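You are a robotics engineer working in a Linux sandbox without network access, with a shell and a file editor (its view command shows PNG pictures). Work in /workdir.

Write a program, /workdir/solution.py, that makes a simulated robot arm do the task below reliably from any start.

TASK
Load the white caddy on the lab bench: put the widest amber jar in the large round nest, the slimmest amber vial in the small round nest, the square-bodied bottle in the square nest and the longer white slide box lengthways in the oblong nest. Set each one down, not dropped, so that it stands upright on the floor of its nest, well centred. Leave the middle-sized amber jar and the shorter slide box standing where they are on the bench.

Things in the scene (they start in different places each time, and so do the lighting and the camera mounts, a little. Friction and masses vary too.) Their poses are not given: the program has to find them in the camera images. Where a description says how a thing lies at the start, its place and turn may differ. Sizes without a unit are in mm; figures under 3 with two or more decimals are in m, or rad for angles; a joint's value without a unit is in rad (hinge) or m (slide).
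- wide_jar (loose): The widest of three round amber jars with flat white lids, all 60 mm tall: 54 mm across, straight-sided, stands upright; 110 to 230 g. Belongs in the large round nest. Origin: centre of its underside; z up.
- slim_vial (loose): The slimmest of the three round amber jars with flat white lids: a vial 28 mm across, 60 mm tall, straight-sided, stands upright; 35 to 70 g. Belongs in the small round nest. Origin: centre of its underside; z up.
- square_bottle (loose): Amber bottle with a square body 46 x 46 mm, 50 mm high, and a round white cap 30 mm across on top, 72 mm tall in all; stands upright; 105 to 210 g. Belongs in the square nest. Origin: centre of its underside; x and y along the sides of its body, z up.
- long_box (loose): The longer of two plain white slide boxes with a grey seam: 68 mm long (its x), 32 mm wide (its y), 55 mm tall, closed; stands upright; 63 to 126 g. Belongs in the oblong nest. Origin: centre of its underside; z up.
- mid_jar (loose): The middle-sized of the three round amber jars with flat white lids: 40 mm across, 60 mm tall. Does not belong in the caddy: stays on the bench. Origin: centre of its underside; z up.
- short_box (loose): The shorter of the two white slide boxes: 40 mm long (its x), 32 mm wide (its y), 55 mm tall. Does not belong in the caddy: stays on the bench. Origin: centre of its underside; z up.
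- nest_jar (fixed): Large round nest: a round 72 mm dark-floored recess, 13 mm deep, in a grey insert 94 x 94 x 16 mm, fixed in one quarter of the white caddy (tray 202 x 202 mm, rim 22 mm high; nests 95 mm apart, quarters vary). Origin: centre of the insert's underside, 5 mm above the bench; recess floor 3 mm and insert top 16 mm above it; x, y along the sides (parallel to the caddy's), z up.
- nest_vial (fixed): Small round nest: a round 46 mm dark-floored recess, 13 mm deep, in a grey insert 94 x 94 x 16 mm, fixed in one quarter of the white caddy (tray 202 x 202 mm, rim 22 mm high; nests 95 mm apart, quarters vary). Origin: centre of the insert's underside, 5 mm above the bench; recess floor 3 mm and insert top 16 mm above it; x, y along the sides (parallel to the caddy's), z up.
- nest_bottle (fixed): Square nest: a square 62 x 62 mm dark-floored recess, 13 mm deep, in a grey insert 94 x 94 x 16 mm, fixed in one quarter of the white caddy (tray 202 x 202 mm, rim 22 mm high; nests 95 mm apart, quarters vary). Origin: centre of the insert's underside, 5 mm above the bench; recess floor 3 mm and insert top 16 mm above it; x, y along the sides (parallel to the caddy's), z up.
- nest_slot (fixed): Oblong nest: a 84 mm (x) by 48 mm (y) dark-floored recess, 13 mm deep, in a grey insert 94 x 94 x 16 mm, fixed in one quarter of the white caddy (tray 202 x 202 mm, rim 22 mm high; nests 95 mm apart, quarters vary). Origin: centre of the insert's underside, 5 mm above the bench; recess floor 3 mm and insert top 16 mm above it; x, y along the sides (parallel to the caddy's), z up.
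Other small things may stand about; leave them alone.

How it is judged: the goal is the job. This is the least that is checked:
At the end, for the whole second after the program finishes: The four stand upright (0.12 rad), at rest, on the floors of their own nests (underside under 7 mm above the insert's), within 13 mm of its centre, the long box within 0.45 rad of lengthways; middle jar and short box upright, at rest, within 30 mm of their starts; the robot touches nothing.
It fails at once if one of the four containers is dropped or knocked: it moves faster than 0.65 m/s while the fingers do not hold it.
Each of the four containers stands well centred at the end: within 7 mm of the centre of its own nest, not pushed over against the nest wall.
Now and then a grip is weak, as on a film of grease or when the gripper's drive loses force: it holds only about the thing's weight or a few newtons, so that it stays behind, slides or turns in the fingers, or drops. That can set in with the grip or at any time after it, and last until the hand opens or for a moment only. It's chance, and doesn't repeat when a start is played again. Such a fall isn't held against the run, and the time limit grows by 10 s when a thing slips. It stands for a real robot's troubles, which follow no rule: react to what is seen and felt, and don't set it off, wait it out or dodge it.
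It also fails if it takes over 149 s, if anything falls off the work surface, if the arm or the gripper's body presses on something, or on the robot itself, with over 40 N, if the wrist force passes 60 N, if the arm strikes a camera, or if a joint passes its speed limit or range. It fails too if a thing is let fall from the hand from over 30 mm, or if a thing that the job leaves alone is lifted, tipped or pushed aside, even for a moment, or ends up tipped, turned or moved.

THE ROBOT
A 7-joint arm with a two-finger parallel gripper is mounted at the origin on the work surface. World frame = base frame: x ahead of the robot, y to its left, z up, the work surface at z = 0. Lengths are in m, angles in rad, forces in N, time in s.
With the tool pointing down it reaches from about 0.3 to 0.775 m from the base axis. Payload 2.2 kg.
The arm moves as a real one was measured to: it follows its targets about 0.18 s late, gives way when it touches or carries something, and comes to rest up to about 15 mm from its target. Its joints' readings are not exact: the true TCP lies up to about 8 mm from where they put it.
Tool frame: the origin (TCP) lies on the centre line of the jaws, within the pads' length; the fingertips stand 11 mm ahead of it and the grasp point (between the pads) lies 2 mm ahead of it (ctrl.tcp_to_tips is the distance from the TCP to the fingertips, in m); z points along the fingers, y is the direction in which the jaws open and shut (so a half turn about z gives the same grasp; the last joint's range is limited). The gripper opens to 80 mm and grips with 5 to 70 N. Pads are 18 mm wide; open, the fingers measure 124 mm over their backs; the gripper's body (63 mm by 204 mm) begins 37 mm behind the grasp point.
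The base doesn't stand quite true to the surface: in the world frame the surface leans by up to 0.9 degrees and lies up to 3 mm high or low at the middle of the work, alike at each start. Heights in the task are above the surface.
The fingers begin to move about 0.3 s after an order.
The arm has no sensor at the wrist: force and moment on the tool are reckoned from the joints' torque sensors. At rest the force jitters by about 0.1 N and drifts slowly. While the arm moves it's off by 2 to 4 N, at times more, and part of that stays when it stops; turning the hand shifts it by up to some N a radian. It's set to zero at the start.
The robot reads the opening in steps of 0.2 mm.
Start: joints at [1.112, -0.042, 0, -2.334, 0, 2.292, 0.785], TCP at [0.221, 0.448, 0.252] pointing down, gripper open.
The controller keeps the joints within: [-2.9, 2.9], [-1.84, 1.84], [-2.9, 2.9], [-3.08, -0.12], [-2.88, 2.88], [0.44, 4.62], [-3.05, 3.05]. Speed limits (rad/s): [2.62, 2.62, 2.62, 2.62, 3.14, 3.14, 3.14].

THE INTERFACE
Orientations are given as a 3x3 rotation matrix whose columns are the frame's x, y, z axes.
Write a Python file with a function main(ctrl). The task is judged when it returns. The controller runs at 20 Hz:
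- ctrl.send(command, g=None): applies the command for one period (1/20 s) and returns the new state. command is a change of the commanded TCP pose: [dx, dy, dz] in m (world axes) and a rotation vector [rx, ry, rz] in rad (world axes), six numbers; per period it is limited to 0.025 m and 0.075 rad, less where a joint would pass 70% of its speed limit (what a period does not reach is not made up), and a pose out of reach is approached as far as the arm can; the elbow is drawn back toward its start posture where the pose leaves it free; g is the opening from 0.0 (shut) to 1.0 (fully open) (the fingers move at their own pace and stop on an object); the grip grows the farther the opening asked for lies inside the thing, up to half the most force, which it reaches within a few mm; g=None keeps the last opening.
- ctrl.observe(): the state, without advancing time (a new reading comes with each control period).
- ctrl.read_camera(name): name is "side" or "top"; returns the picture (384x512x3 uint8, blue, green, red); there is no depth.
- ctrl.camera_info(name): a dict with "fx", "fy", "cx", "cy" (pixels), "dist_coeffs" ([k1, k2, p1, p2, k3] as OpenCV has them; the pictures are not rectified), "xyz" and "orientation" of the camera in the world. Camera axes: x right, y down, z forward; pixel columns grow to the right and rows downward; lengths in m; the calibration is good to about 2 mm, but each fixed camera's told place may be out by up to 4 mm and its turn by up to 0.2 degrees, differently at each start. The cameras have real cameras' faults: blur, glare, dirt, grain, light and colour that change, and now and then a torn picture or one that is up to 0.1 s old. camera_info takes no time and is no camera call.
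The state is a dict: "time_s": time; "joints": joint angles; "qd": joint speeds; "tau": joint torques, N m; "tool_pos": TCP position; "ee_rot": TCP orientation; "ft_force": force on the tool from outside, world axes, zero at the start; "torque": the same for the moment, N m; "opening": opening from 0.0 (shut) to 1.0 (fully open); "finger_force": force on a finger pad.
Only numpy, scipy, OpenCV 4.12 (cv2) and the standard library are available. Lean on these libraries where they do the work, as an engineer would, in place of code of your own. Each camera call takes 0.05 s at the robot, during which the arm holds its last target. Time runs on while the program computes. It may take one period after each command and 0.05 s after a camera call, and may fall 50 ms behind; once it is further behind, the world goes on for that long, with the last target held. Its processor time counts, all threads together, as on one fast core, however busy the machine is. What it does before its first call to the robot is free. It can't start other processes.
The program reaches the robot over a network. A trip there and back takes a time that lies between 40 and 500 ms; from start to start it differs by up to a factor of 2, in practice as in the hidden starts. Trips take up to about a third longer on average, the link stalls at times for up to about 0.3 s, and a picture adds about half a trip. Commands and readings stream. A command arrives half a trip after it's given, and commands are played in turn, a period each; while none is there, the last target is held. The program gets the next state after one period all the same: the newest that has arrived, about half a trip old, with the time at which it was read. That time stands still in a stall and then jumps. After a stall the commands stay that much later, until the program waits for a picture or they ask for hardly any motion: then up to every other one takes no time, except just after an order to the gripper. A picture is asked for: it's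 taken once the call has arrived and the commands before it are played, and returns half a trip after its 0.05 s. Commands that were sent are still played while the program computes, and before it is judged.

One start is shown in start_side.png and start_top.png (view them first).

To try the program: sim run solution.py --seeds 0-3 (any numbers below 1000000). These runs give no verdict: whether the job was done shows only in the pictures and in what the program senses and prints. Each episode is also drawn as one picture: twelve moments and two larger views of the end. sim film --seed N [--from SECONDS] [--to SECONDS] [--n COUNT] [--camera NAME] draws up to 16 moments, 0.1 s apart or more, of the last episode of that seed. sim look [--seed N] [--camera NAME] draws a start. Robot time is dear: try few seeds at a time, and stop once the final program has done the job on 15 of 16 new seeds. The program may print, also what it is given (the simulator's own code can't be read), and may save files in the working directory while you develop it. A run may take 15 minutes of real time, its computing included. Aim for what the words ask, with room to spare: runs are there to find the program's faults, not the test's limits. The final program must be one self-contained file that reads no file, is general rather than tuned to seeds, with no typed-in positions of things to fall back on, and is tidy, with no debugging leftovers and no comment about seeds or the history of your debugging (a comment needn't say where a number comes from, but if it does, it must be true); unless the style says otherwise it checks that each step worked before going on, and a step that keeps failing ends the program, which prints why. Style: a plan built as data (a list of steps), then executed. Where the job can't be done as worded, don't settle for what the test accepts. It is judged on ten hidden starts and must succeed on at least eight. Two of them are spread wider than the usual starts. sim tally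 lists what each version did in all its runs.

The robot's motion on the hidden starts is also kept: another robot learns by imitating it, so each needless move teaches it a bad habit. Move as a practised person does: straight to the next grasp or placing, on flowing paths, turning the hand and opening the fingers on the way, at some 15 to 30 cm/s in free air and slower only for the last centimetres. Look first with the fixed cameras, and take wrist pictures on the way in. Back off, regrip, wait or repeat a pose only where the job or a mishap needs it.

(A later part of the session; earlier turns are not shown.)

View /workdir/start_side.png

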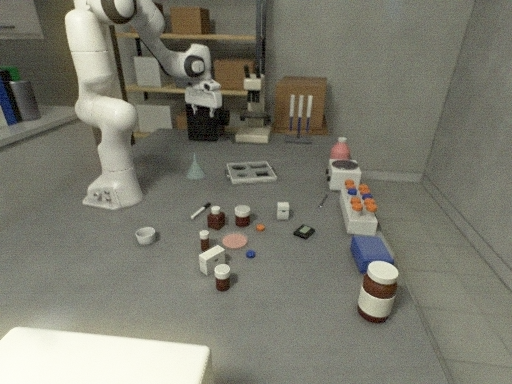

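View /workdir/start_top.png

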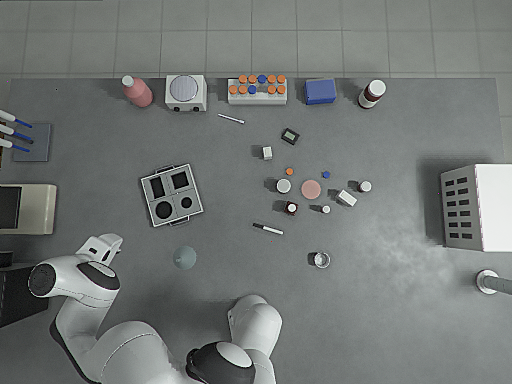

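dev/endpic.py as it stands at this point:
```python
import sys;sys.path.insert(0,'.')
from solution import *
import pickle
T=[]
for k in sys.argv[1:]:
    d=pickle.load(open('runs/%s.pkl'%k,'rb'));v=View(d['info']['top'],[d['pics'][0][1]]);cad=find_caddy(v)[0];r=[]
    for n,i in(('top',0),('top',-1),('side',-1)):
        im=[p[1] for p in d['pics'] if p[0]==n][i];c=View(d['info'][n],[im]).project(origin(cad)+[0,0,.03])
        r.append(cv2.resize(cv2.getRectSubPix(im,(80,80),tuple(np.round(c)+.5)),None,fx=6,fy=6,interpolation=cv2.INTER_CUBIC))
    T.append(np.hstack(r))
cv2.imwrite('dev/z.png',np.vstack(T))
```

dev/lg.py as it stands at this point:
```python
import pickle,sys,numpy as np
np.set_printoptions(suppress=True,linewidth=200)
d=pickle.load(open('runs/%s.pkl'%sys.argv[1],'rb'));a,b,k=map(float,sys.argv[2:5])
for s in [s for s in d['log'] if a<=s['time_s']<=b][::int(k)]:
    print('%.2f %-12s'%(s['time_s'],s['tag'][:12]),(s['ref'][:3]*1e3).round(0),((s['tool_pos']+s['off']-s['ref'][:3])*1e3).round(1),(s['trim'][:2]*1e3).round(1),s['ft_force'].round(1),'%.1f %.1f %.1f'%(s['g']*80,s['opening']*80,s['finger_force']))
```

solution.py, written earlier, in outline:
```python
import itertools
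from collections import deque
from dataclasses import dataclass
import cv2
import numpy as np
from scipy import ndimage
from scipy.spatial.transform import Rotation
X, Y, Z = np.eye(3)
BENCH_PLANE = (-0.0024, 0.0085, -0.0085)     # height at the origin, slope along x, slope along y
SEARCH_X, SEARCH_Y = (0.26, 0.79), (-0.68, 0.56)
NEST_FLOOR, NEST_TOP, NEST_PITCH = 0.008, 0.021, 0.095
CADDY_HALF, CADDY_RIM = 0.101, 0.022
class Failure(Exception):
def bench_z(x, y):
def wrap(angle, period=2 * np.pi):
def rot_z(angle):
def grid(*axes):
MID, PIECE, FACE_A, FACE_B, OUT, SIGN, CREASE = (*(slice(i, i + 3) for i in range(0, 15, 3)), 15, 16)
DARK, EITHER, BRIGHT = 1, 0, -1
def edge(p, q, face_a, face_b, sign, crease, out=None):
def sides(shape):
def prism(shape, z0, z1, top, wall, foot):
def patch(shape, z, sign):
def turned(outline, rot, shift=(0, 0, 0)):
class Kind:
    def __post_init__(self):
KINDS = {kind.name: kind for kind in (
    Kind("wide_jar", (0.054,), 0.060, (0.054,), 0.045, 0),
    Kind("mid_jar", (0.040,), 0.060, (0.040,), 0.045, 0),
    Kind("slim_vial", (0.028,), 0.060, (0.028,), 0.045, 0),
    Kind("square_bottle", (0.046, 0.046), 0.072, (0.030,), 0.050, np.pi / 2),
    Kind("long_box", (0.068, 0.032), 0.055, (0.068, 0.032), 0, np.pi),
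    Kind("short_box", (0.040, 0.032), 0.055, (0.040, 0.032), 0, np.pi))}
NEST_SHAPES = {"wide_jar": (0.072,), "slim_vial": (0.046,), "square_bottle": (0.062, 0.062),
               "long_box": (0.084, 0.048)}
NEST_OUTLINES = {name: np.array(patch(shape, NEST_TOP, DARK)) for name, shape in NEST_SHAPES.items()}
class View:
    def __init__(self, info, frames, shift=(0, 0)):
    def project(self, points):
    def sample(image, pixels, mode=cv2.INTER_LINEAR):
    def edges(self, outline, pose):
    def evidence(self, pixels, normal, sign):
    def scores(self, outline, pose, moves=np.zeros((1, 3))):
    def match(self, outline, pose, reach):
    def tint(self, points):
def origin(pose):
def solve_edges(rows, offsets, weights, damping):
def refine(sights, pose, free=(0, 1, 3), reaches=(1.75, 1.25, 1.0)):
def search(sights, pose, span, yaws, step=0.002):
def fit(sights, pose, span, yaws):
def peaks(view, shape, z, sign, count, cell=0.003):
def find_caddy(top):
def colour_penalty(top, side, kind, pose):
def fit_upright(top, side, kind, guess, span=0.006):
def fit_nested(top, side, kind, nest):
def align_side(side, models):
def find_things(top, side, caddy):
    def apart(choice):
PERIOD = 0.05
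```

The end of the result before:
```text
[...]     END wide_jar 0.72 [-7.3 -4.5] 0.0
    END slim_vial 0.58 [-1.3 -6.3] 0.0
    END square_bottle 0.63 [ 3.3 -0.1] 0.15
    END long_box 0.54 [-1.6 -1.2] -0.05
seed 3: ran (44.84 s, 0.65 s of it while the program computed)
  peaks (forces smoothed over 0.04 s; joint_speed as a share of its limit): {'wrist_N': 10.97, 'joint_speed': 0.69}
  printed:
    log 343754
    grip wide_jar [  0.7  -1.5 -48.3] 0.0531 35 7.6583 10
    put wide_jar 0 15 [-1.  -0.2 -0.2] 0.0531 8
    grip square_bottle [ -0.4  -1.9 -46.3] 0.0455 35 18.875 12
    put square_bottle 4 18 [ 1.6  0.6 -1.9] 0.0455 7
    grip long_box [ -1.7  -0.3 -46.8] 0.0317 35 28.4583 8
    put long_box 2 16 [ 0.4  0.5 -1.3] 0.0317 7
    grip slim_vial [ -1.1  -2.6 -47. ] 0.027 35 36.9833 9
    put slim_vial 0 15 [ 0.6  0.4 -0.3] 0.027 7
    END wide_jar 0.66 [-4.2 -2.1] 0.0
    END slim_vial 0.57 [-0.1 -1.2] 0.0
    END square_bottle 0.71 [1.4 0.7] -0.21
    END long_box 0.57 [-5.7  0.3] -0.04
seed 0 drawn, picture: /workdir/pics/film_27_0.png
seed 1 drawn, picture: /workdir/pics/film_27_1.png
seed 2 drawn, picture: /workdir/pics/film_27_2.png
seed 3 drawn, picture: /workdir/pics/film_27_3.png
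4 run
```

```bash
cd /workdir; python3 dev/endpic.py 320846 330502 343754; python3 - <<'E'
import pickle,numpy as np
d=pickle.load(open('runs/343754.pkl','rb'));L=d['log'];q=np.array([np.abs(l['qd']) for l in L]);i=q.max(1).argmax()
for l in L[i-12:i+8]:print(l['time_s'],l['tag'],l['qd'].round(2),l['d'].round(3),l['ref'].round(3))
E
python3 dev/lg.py 330502 9.5 14.5 2
```

View /workdir/dev/z.png

```text
3.825 reach wide_jar [-0.12  0.62 -0.58  0.37 -0.    0.36 -0.35] [ 0.002 -0.014 -0.003 -0.001 -0.    -0.02 ] [ 0.298 -0.171  0.149  0.218  0.   ]
3.875 reach wide_jar [-0.03  0.67 -0.61  0.42  0.    0.36 -0.34] [ 0.002 -0.014 -0.003 -0.001 -0.    -0.02 ] [ 0.3   -0.185  0.146  0.199  0.   ]
3.9167 reach wide_jar [-0.    0.69 -0.6   0.44 -0.    0.35 -0.33] [ 0.002 -0.014 -0.003 -0.001 -0.    -0.02 ] [ 0.302 -0.199  0.144  0.179  0.   ]
3.9667 reach wide_jar [-0.    0.7  -0.59  0.44  0.04  0.37 -0.35] [ 0.002 -0.014 -0.003 -0.    -0.    -0.02 ] [ 0.303 -0.213  0.141  0.159  0.   ]
4.0167 reach wide_jar [ 0.02  0.71 -0.59  0.43  0.23  0.38 -0.46] [ 0.002 -0.014 -0.003  0.001  0.    -0.021] [ 0.305 -0.226  0.138  0.139  0.   ]
4.075 reach wide_jar [ 0.1   0.72 -0.61  0.44  0.49  0.39 -0.61] [ 0.002 -0.013 -0.002  0.001  0.    -0.02 ] [ 0.307 -0.24   0.136  0.119  0.   ]
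4.1167 reach wide_jar [ 0.17  0.74 -0.63  0.44  0.67  0.38 -0.71] [ 0.002 -0.013 -0.002  0.     0.    -0.018] [ 0.309 -0.254  0.133  0.1    0.   ]
4.1667 reach wide_jar [ 0.25  0.76 -0.64  0.45  0.9   0.37 -0.84] [ 0.001 -0.012 -0.002 -0.     0.    -0.017] [ 0.31  -0.266  0.131  0.081  0.   ]
4.225 reach wide_jar [ 0.35  0.8  -0.66  0.46  1.23  0.34 -1.03] [ 0.001 -0.011 -0.002 -0.     0.    -0.015] [ 0.312 -0.278  0.129  0.064  0.   ]
4.275 reach wide_jar [ 0.44  0.85 -0.65  0.48  1.56  0.3  -1.23] [ 0.001 -0.009 -0.002 -0.001  0.    -0.013] [ 0.313 -0.289  0.127  0.049  0.   ]
4.3167 reach wide_jar [ 0.5   0.91 -0.64  0.49  1.82  0.25 -1.41] [ 0.001 -0.008 -0.002 -0.001  0.    -0.011] [ 0.314 -0.298  0.124  0.036  0.   ]
4.3667 reach wide_jar [ 0.52  0.97 -0.58  0.49  2.03  0.18 -1.54] [ 0.001 -0.006 -0.002 -0.001  0.    -0.009] [ 0.315 -0.305  0.122  0.025  0.   ]
4.425 reach wide_jar [ 0.35  1.03 -0.31  0.49  2.14  0.09 -1.59] [ 0.    -0.005 -0.002 -0.001  0.    -0.006] [ 0.316 -0.312  0.12   0.016  0.   ]
4.475 reach wide_jar [ 0.03  1.06  0.03  0.51  2.04  0.03 -1.51] [ 0.    -0.003 -0.002 -0.001  0.    -0.004] [ 0.316 -0.316  0.118  0.009  0.   ]
4.5167 reach wide_jar [-0.12  1.04  0.19  0.52  1.78  0.   -1.31] [ 0.    -0.002 -0.002 -0.001  0.    -0.003] [ 0.317 -0.319  0.117  0.005  0.   ]
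4.575 reach wide_jar [-0.41  0.95  0.47  0.51  1.3   0.   -0.92] [ 0.    -0.001 -0.002 -0.001  0.    -0.001] [ 0.317 -0.321  0.115  0.002  0.   ]
4.625 reach wide_jar [-0.55  0.83  0.59  0.46  0.92  0.   -0.61] [ 0.    -0.    -0.001 -0.001  0.    -0.   ] [ 0.317 -0.322  0.113  0.     0.   ]
4.675 reach wide_jar [-0.6   0.69  0.62  0.38  0.61  0.   -0.38] [-0.    -0.    -0.001 -0.     0.     0.   ] [ 0.317 -0.323  0.112  0.     0.   ]
4.725 reach wide_jar [-0.59  0.55  0.59  0.3   0.39 -0.   -0.22] [-0.    -0.    -0.001 -0.     0.     0.   ] [ 0.317 -0.323  0.11   0.     0.   ]
4.7583 reach wide_jar [-0.56  0.47  0.57  0.25  0.28  0.   -0.15] [-0.    -0.    -0.001 -0.     0.     0.   ] [ 0.317 -0.323  0.109  0.     0.   ]
9.53 carry wide_j [542.  22. 130.] [  2.7 -69.1  -3.9] [-0.  0.] [-1.2 -1.6 -1.5] 42.0 53.1 34.9
9.62 carry wide_j [542.  50. 130.] [  2.1 -73.5  -3.7] [-0.  0.] [-0.5 -0.6 -1.5] 42.0 53.1 34.9
9.72 carry wide_j [542.  77. 130.] [  1.2 -71.2  -3.5] [-0.  0.] [ 0.6 -0.9 -2.3] 42.0 53.1 34.9
9.83 carry wide_j [541. 105. 130.] [  0.2 -69.4  -3.4] [-0.  0.] [ 0.7  1.6 -2.5] 42.0 53.1 34.9
9.93 carry wide_j [541. 132. 130.] [ -1.2 -75.6  -3.3] [-0.  0.] [-0.3 -0.4 -2. ] 42.0 53.1 34.9
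10.03 carry wide_j [541. 156. 130.] [ -3.  -82.3  -3.2] [-0.  0.] [ 0.2 -0.9 -1.5] 42.0 53.1 34.9
10.13 carry wide_j [540. 176. 128.] [ -5.8 -80.4  -1.1] [-0.  0.] [ 0.4 -2.2 -2.6] 42.0 53.1 34.9
10.23 carry wide_j [540. 190. 120.] [ -8.  -68.4   9.7] [-0.  0.] [-0.7 -1.8 -2.5] 42.0 53.1 34.9
10.33 carry wide_j [540. 198. 106.] [ -8.  -49.4  25.3] [-0.  0.] [-0.2  0.3 -1.9] 42.0 53.1 34.9
10.43 carry wide_j [540. 201.  95.] [ -7.2 -29.2  35.9] [-0.  0.] [ 0.1 -0.6 -1.7] 42.0 53.1 34.9
10.53 carry wide_j [540. 201.  87.] [ -6.6 -13.1  38.7] [-0.  0.] [ 0.1 -0.5 -0.6] 42.0 53.1 34.9
10.62 carry wide_j [540. 201.  82.] [-6.9 -3.9 34.2] [-0.  0.] [ 1.   0.3 -1.4] 42.0 53.1 34.9
10.73 carry wide_j [540. 201.  81.] [-6.4  1.2 20.6] [-0.  0.] [-0.3 -0.3 -3. ] 42.0 53.1 34.9
10.82 carry wide_j [540. 201.  81.] [-5.6  1.8  9. ] [-0.  0.] [-1.  -1.2 -2.9] 42.0 53.1 34.9
10.93 carry wide_j [540. 201.  81.] [-4.5  0.5 -1.2] [-0.  0.] [ 0.4 -1.4 -3.7] 42.0 53.1 34.9
11.03 carry wide_j [540. 201.  81.] [-3.6 -0.5 -5.7] [ 1.9 -0. ] [ 0.  -1.8 -2.7] 42.0 53.1 34.9
11.44 carry wide_j [540. 201.  79.] [ 0.8  0.3 -2.5] [ 1.3 -0.1] [-0.9 -1.3 -1.8] 42.0 53.1 34.9
11.53 carry wide_j [540. 201.  74.] [1.1 0.2 2.4] [ 0.7 -0.2] [-0.5 -1.3 -2. ] 42.0 53.1 34.9
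11.65 carry wide_j [540. 201.  70.] [ 1.1 -0.   6.6] [ 0.3 -0.2] [-0.3 -1.3 -1.8] 42.0 53.1 34.9
11.75 carry wide_j [540. 201.  66.] [ 0.7 -0.3  9. ] [ 0.1 -0.1] [ 0.7 -1.  -1.2] 42.0 53.1 34.9
11.85 carry wide_j [540. 201.  62.] [ 0.2 -0.3  9.4] [0.5 0. ] [ 0.7 -0.6 -1.7] 42.0 53.1 34.9
11.95 carry wide_j [540. 201.  59.] [-0.4 -0.2  8.2] [1.2 0.1] [ 0.5 -0.6 -1.3] 42.0 53.1 34.9
12.05 carry wide_j [540. 201.  57.] [-1.1 -0.3  5.9] [1.4 0.1] [ 0.9 -0.9 -2.4] 42.0 53.1 34.9
12.15 carry wide_j [540. 201.  55.] [-1.6 -0.5  3.2] [1.6 0.1] [-0.1  0.2 -2.5] 42.0 53.1 34.9
12.25 carry wide_j [540. 201.  54.] [-1.7 -0.7  1.4] [1.7 0.2] [ 0.2 -0.5 -2.3] 42.0 53.1 34.9
12.34 carry wide_j [540. 201.  52.] [-1.4 -0.8  0.7] [1.8 0.3] [ 0.9 -1.3 -1.9] 42.0 53.1 34.9
12.45 carry wide_j [540. 201.  51.] [-0.9 -0.9  0.6] [1.8 0.3] [ 0.3 -0.8 -1.8] 42.0 53.1 34.9
12.55 carry wide_j [540. 201.  50.] [-0.7 -0.8  1.9] [1.8 0.3] [-0.7 -1.5 -0.2] 42.0 53.1 34.9
12.65 carry wide_j [540. 201.  48.] [-0.8 -0.8  3.3] [1.8 0.3] [-1.4 -1.7  0.7] 42.0 53.1 34.9
12.75 carry wide_j [540. 201.  47.] [-0.8 -0.8  4.6] [1.8 0.3] [-1.8 -1.8  1.7] 42.0 53.1 34.9
12.84 carry wide_j [540. 201.  45.] [-0.8 -0.9  6. ] [1.8 0.3] [-2.5 -2.   2.8] 42.0 53.1 34.8
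12.94 carry wide_j [540. 201.  44.] [-0.8 -0.9  7.3] [1.8 0.3] [-2.9 -2.4  3.8] 42.0 53.1 34.8
13.05 release wide [540. 201.  44.] [-0.8 -0.9  6.8] [1.8 0.3] [-3.3 -2.2  4.7] 74.0 53.1 34.8
13.16 release wide [540. 201.  47.] [-0.9 -0.9  4.3] [1.8 0.3] [-4.1 -2.7  5.8] 74.0 53.1 34.8
13.25 release wide [540. 201.  49.] [-0.9 -0.9  1.9] [1.8 0.3] [-4.4 -2.7  6.5] 74.0 53.1 34.8
13.35 release wide [540. 201.  49.] [-0.9 -0.8  1.9] [1.8 0.3] [-4.1 -2.7  5.5] 74.0 53.1 34.8
13.45 release wide [540. 201.  49.] [-0.8 -0.8  2. ] [1.8 0.3] [-1.2 -1.6  0.1] 74.0 56.0 0.0
13.55 reach long_b [540. 201.  49.] [-0.7 -1.1  2. ] [1.9 0.6] [-0.8 -1.1  0.4] 74.0 64.8 0.0
13.65 reach long_b [540. 201.  52.] [-0.6 -1.3 -0.3] [2.1 1. ] [ 0.1 -0.7  0.1] 74.0 72.6 0.0
13.75 reach long_b [540. 201.  60.] [-0.6 -1.3 -8.4] [2.2 1.2] [ 0.  -0.7 -0.2] 74.0 73.8 0.0
13.84 reach long_b [540. 201.  73.] [ -0.6  -1.1 -22. ] [2.3 1.4] [ 0.5 -1.1 -0.5] 62.0 74.0 0.0
13.95 reach long_b [540. 201.  89.] [  0.2  -0.5 -35.3] [2.3 1.3] [-0.  -0.5 -1.2] 62.0 74.0 0.0
14.05 reach long_b [540. 200. 100.] [  1.3   1.5 -39.7] [2.  1.1] [ 0.4 -0.1 -2. ] 62.0 74.0 0.0
14.14 reach long_b [542. 195. 105.] [  1.1   6.7 -33.4] [1.7 1. ] [ 0.9 -0.9  0.1] 62.0 74.0 0.0
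14.25 reach long_b [546. 185. 105.] [ -0.6  17.  -17.2] [1.3 0.7] [ 0.5 -1.3 -0.1] 62.0 73.8 0.0
14.35 reach long_b [551. 169. 105.] [-4.5 32.  -3.5] [0.9 0.5] [-0.4 -0.9  0.4] 62.0 67.2 0.0
14.45 reach long_b [558. 147. 105.] [-10.1  48.    3.9] [0.5 0.3] [-0.3  0.2  0.2] 62.0 62.6 0.0
```

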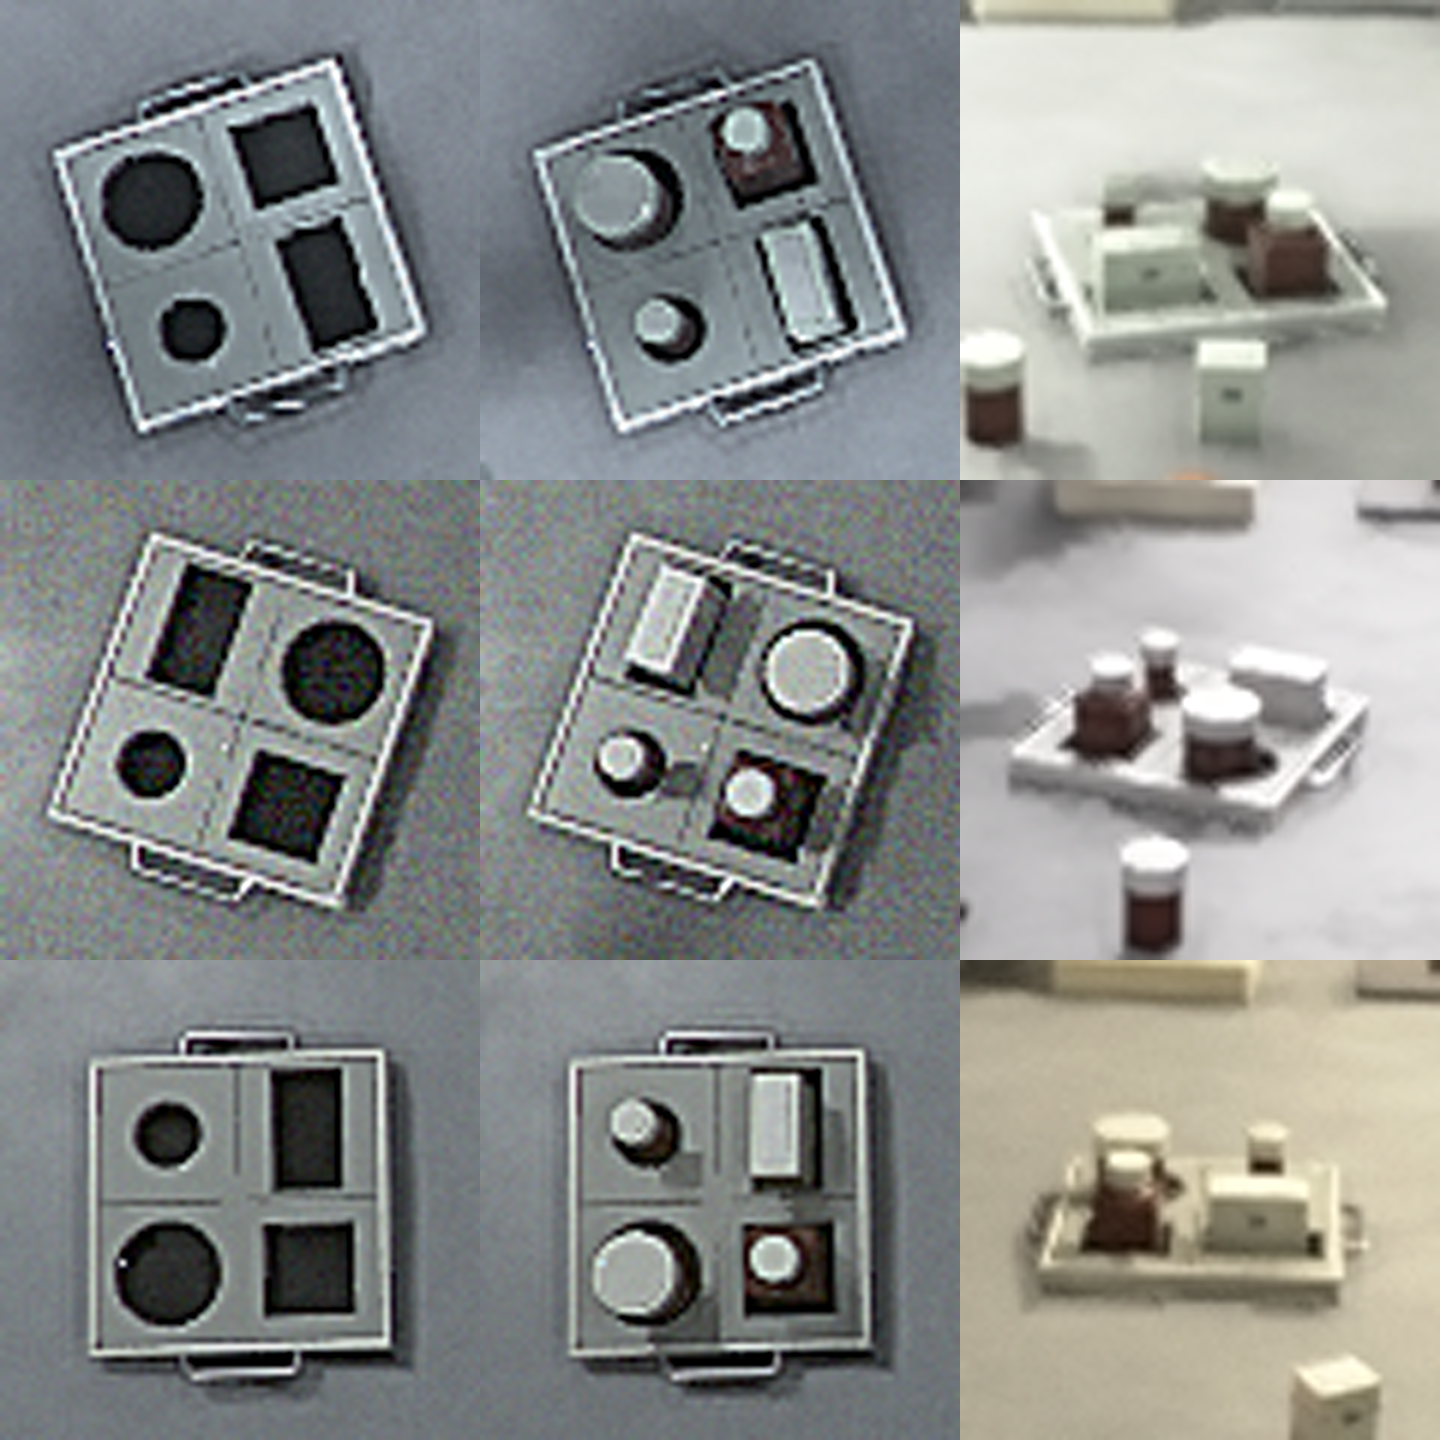

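```bash
cd /workdir; cat > dev/an.py <<'E'
import sys;sys.path.insert(0,'.')
from solution import *
import pickle,glob,os
np.set_printoptions(suppress=True,linewidth=160,precision=1)
for f in sorted(glob.glob('runs/*.pkl'),key=os.path.getmtime):
    d=pickle.load(open(f,'rb'));L=d['log'];P=d['pics'];I=d['info']
    top,side=View(I['top'],[P[0][1],P[1][1]]),View(I['side'],[P[2][1]])
    cad,nests,o,_=find_caddy(top);th,_=find_things(top,side,cad);align_side(side,[(o,cad)])
    t2,s2=View(I['top'],[P[-2][1]]),View(I['side'],[P[-1][1]],side.shift)
    he=HandEye(top.eye)
    for n,im,s,k in P[3:-2]:
        tcp,_,J=kinematics(s['joints']);o0=he.offset(tcp,J);ok=he.update(View(I['top'],[im]),s);print('  disc',ok,tcp*1e3,(he.offset(tcp,J)-o0)*1e3,he.offset(tcp,J)*1e3)
    A=[];B=[]
    for n,ne in nests.items():
        ne[2]=NEST_FLOOR;k=KINDS[n];sc,p=fit_nested(t2,s2,k,ne)
        pt=refine([(t2,k.outline[k.outline[:,SIGN]==BRIGHT],1)],p,(0,1))
        g=[l for l in L if l['tag']=='grip '+n][-1];r=[l for l in L if l['tag']=='release '+n][0]
        def w(l):
            tcp,R,J=kinematics(l['joints']);return tcp+he.offset(tcp,J),R,rot_z(np.arctan2(tcp[1],tcp[0]))
        (pg,Rg,Fg),(pr,Rr,Fr)=w(g),w(r)
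        h=(origin(th[n][1])-pg)@Rg;pred=pr+Rr@(h*[1,0,1])
        e=(origin(p)-pred)[:2];M=(Fr-Rr@np.diag([1,0,0])@Rg.T@Fg)[:2,:2];A.append(M);B.append(e)
        print(n,'resid',e*1e3,'in tool',(np.r_[e,0]@Rr)[:2]*1e3,'toponly',(pt-p)[:2]*1e3,'yaws',g['ref'][3].round(1),r['ref'][3].round(1))
    A=np.vstack(A);B=np.concatenate(B)*1e3;x=np.linalg.lstsq(A,B,rcond=None)[0];print(f,'radial,tang',x,'rest',B-A@x)
E
OPENBLAS_NUM_THREADS=1 python3 dev/an.py
```

```text
  disc True [ 316.6 -322.4  102. ] [ 1.6 -2.8  0.2] [ 1.6 -2.8  0.2]
  disc True [ 316.1 -318.1   51.5] [-1.   0.4 -0.4] [ 0.7 -2.5 -0.2]
  disc True [455.5 273.8  80.6] [ 1.  -0.3 -0.1] [ 1.6 -2.4 -0.3]
  disc True [ 649.  -231.2   52. ] [-0.4  0.2 -0.3] [ 0.6 -2.6 -0.7]
  disc True [ 564.9 -378.6   52.8] [-0.  -0.1  0.1] [ 0.4 -2.6 -0.6]
  disc True [584.  -18.9  50.2] [-0.1  0.   0. ] [ 0.8 -2.6 -0.5]
wide_jar resid [-2.8 -1.5] in tool [-2.8  1.6] toponly [0.2 0.1] yaws 0.0 0.0
slim_vial resid [-0.6 -1.6] in tool [-0.1  1.7] toponly [0.5 0.2] yaws -0.5 -0.3
square_bottle resid [0.  0.1] in tool [ 0.  -0.1] toponly [-0.2  0.1] yaws -0.2 0.1
long_box resid [-5.8 -0.2] in tool [-5.9 -0.1] toponly [-0.  -0.1] yaws 0.4 0.1
runs/343754.pkl radial,tang [-6.1  2.1] rest [ 0.8 -0.2 -0.3  0.9  0.6 -0.1 -1.1 -0.5]
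  disc True [ 582.7 -318.   100. ] [2.9 1.2 0.1] [2.9 1.2 0.1]
  disc True [ 579.5 -317.9   49.6] [-0.1 -0.6  0. ] [2.8 0.6 0.2]
  disc True [491.1 159.2  77.6] [ 1.2 -0.4 -0.3] [ 3.2  0.4 -0.1]
  disc True [ 630.8 -270.8   50.8] [ 0.   0.1 -0. ] [ 3.   0.5 -0.2]
  disc True [ 480.5 -390.2   51.2] [-0.2  0.   0. ] [ 2.7  0.7 -0.2]
  disc True [604.2  28.9  48.7] [ 0.2 -0.   0. ] [ 3.4  0.4 -0.2]
wide_jar resid [ 0.8 -2.3] in tool [-1.4 -2. ] toponly [-0.   0.2] yaws 2.9 2.9
slim_vial resid [-1.8 -4.7] in tool [-3.2 -3.9] toponly [-0.1 -0.1] yaws 1.3 2.1
square_bottle resid [-4.1  0.3] in tool [-1.1 -4. ] toponly [-0.2 -0.1] yaws 0.6 1.2
long_box resid [ 0.2 -1.8] in tool [-0.8 -1.7] toponly [-0.4  0.1] yaws 2.4 2.8
runs/336028.pkl radial,tang [-4.1  1.1] rest [ 0.8  0.   1.5 -2.5 -0.1 -0.1  0.5  0.3]
  disc True [ 547.6 -346.6   99.4] [ 5.  -0.2  0.4] [ 5.  -0.2  0.4]
  disc True [ 542.  -348.2   49.1] [-0.2 -0.3 -0. ] [ 4.8 -0.5  0.3]
  disc True [535.4 201.   75.5] [ 0.8 -0.1 -0.1] [4.7 0.2 0.3]
  disc True [ 680.1 -217.8   50.3] [-0. -0. -0.] [ 5.  -0.3  0.3]
  disc True [657.2  46.2  47.8] [ 0.1 -0.   0. ] [5.  0.1 0.3]
  disc True [ 530.1 -173.8   50. ] [-0.   0.1 -0. ] [ 4.9 -0.1  0.2]
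wide_jar resid [-6.  -2.9] in tool [-5.5 -3.7] toponly [0.1 0.1] yaws 1.0 1.0
slim_vial resid [-2.7 -5.7] in tool [3.5 5.2] toponly [-0.3 -0.2] yaws -1.0 -1.0
square_bottle resid [ 1.  -0.7] in tool [1.2 0.4] toponly [-0.5 -1. ] yaws -0.9 -0.3
long_box resid [-2.3 -1.6] in tool [-1.8  2.2] toponly [-0.1  0.1] yaws 0.2 -0.3
runs/330502.pkl radial,tang [-4.7  2.3] rest [ 0.5 -1.2 -0.1 -0.6  1.9  0.8 -0.1 -0.6]
  disc True [431.8 -97.7  99.5] [-3.5  7.1 -0.3] [-3.5  7.1 -0.3]
  disc True [ 437.3 -104.9   49.7] [-0.6 -1.  -0.2] [-4.1  6.3 -0.5]
  disc True [601.6 255.   79.8] [ 0.5 -0.7 -0.4] [-4.3  5.4 -1.1]
  disc True [ 444.9 -536.9   52.1] [-0.2 -0.3  0.2] [-4.1  7.2 -1. ]
  disc True [ 391.3 -430.9   51.4] [ 0.   0.1 -0. ] [-3.9  7.1 -0.9]
  disc True [ 533.2 -124.    50.7] [-0. -0. -0.] [-4.4  6.3 -0.8]
wide_jar resid [-5.   0.1] in tool [-2.4 -4.4] toponly [-0.1  0.1] yaws 1.0 1.0
slim_vial resid [-1.4  0.6] in tool [-1.2 -0.9] toponly [-0.1 -0.2] yaws 0.3 0.3
square_bottle resid [0.3 3. ] in tool [ 1.1 -2.8] toponly [-0.2  0.1] yaws -0.6 0.3
long_box resid [-3.  -0.4] in tool [-3.  -0.5] toponly [-0.1 -0.2] yaws -0.6 0.3
runs/320846.pkl radial,tang [-4.6  1.5] rest [-0.2  0.6  0.3  0.2  1.2  1.4 -1.9 -2. ]
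```

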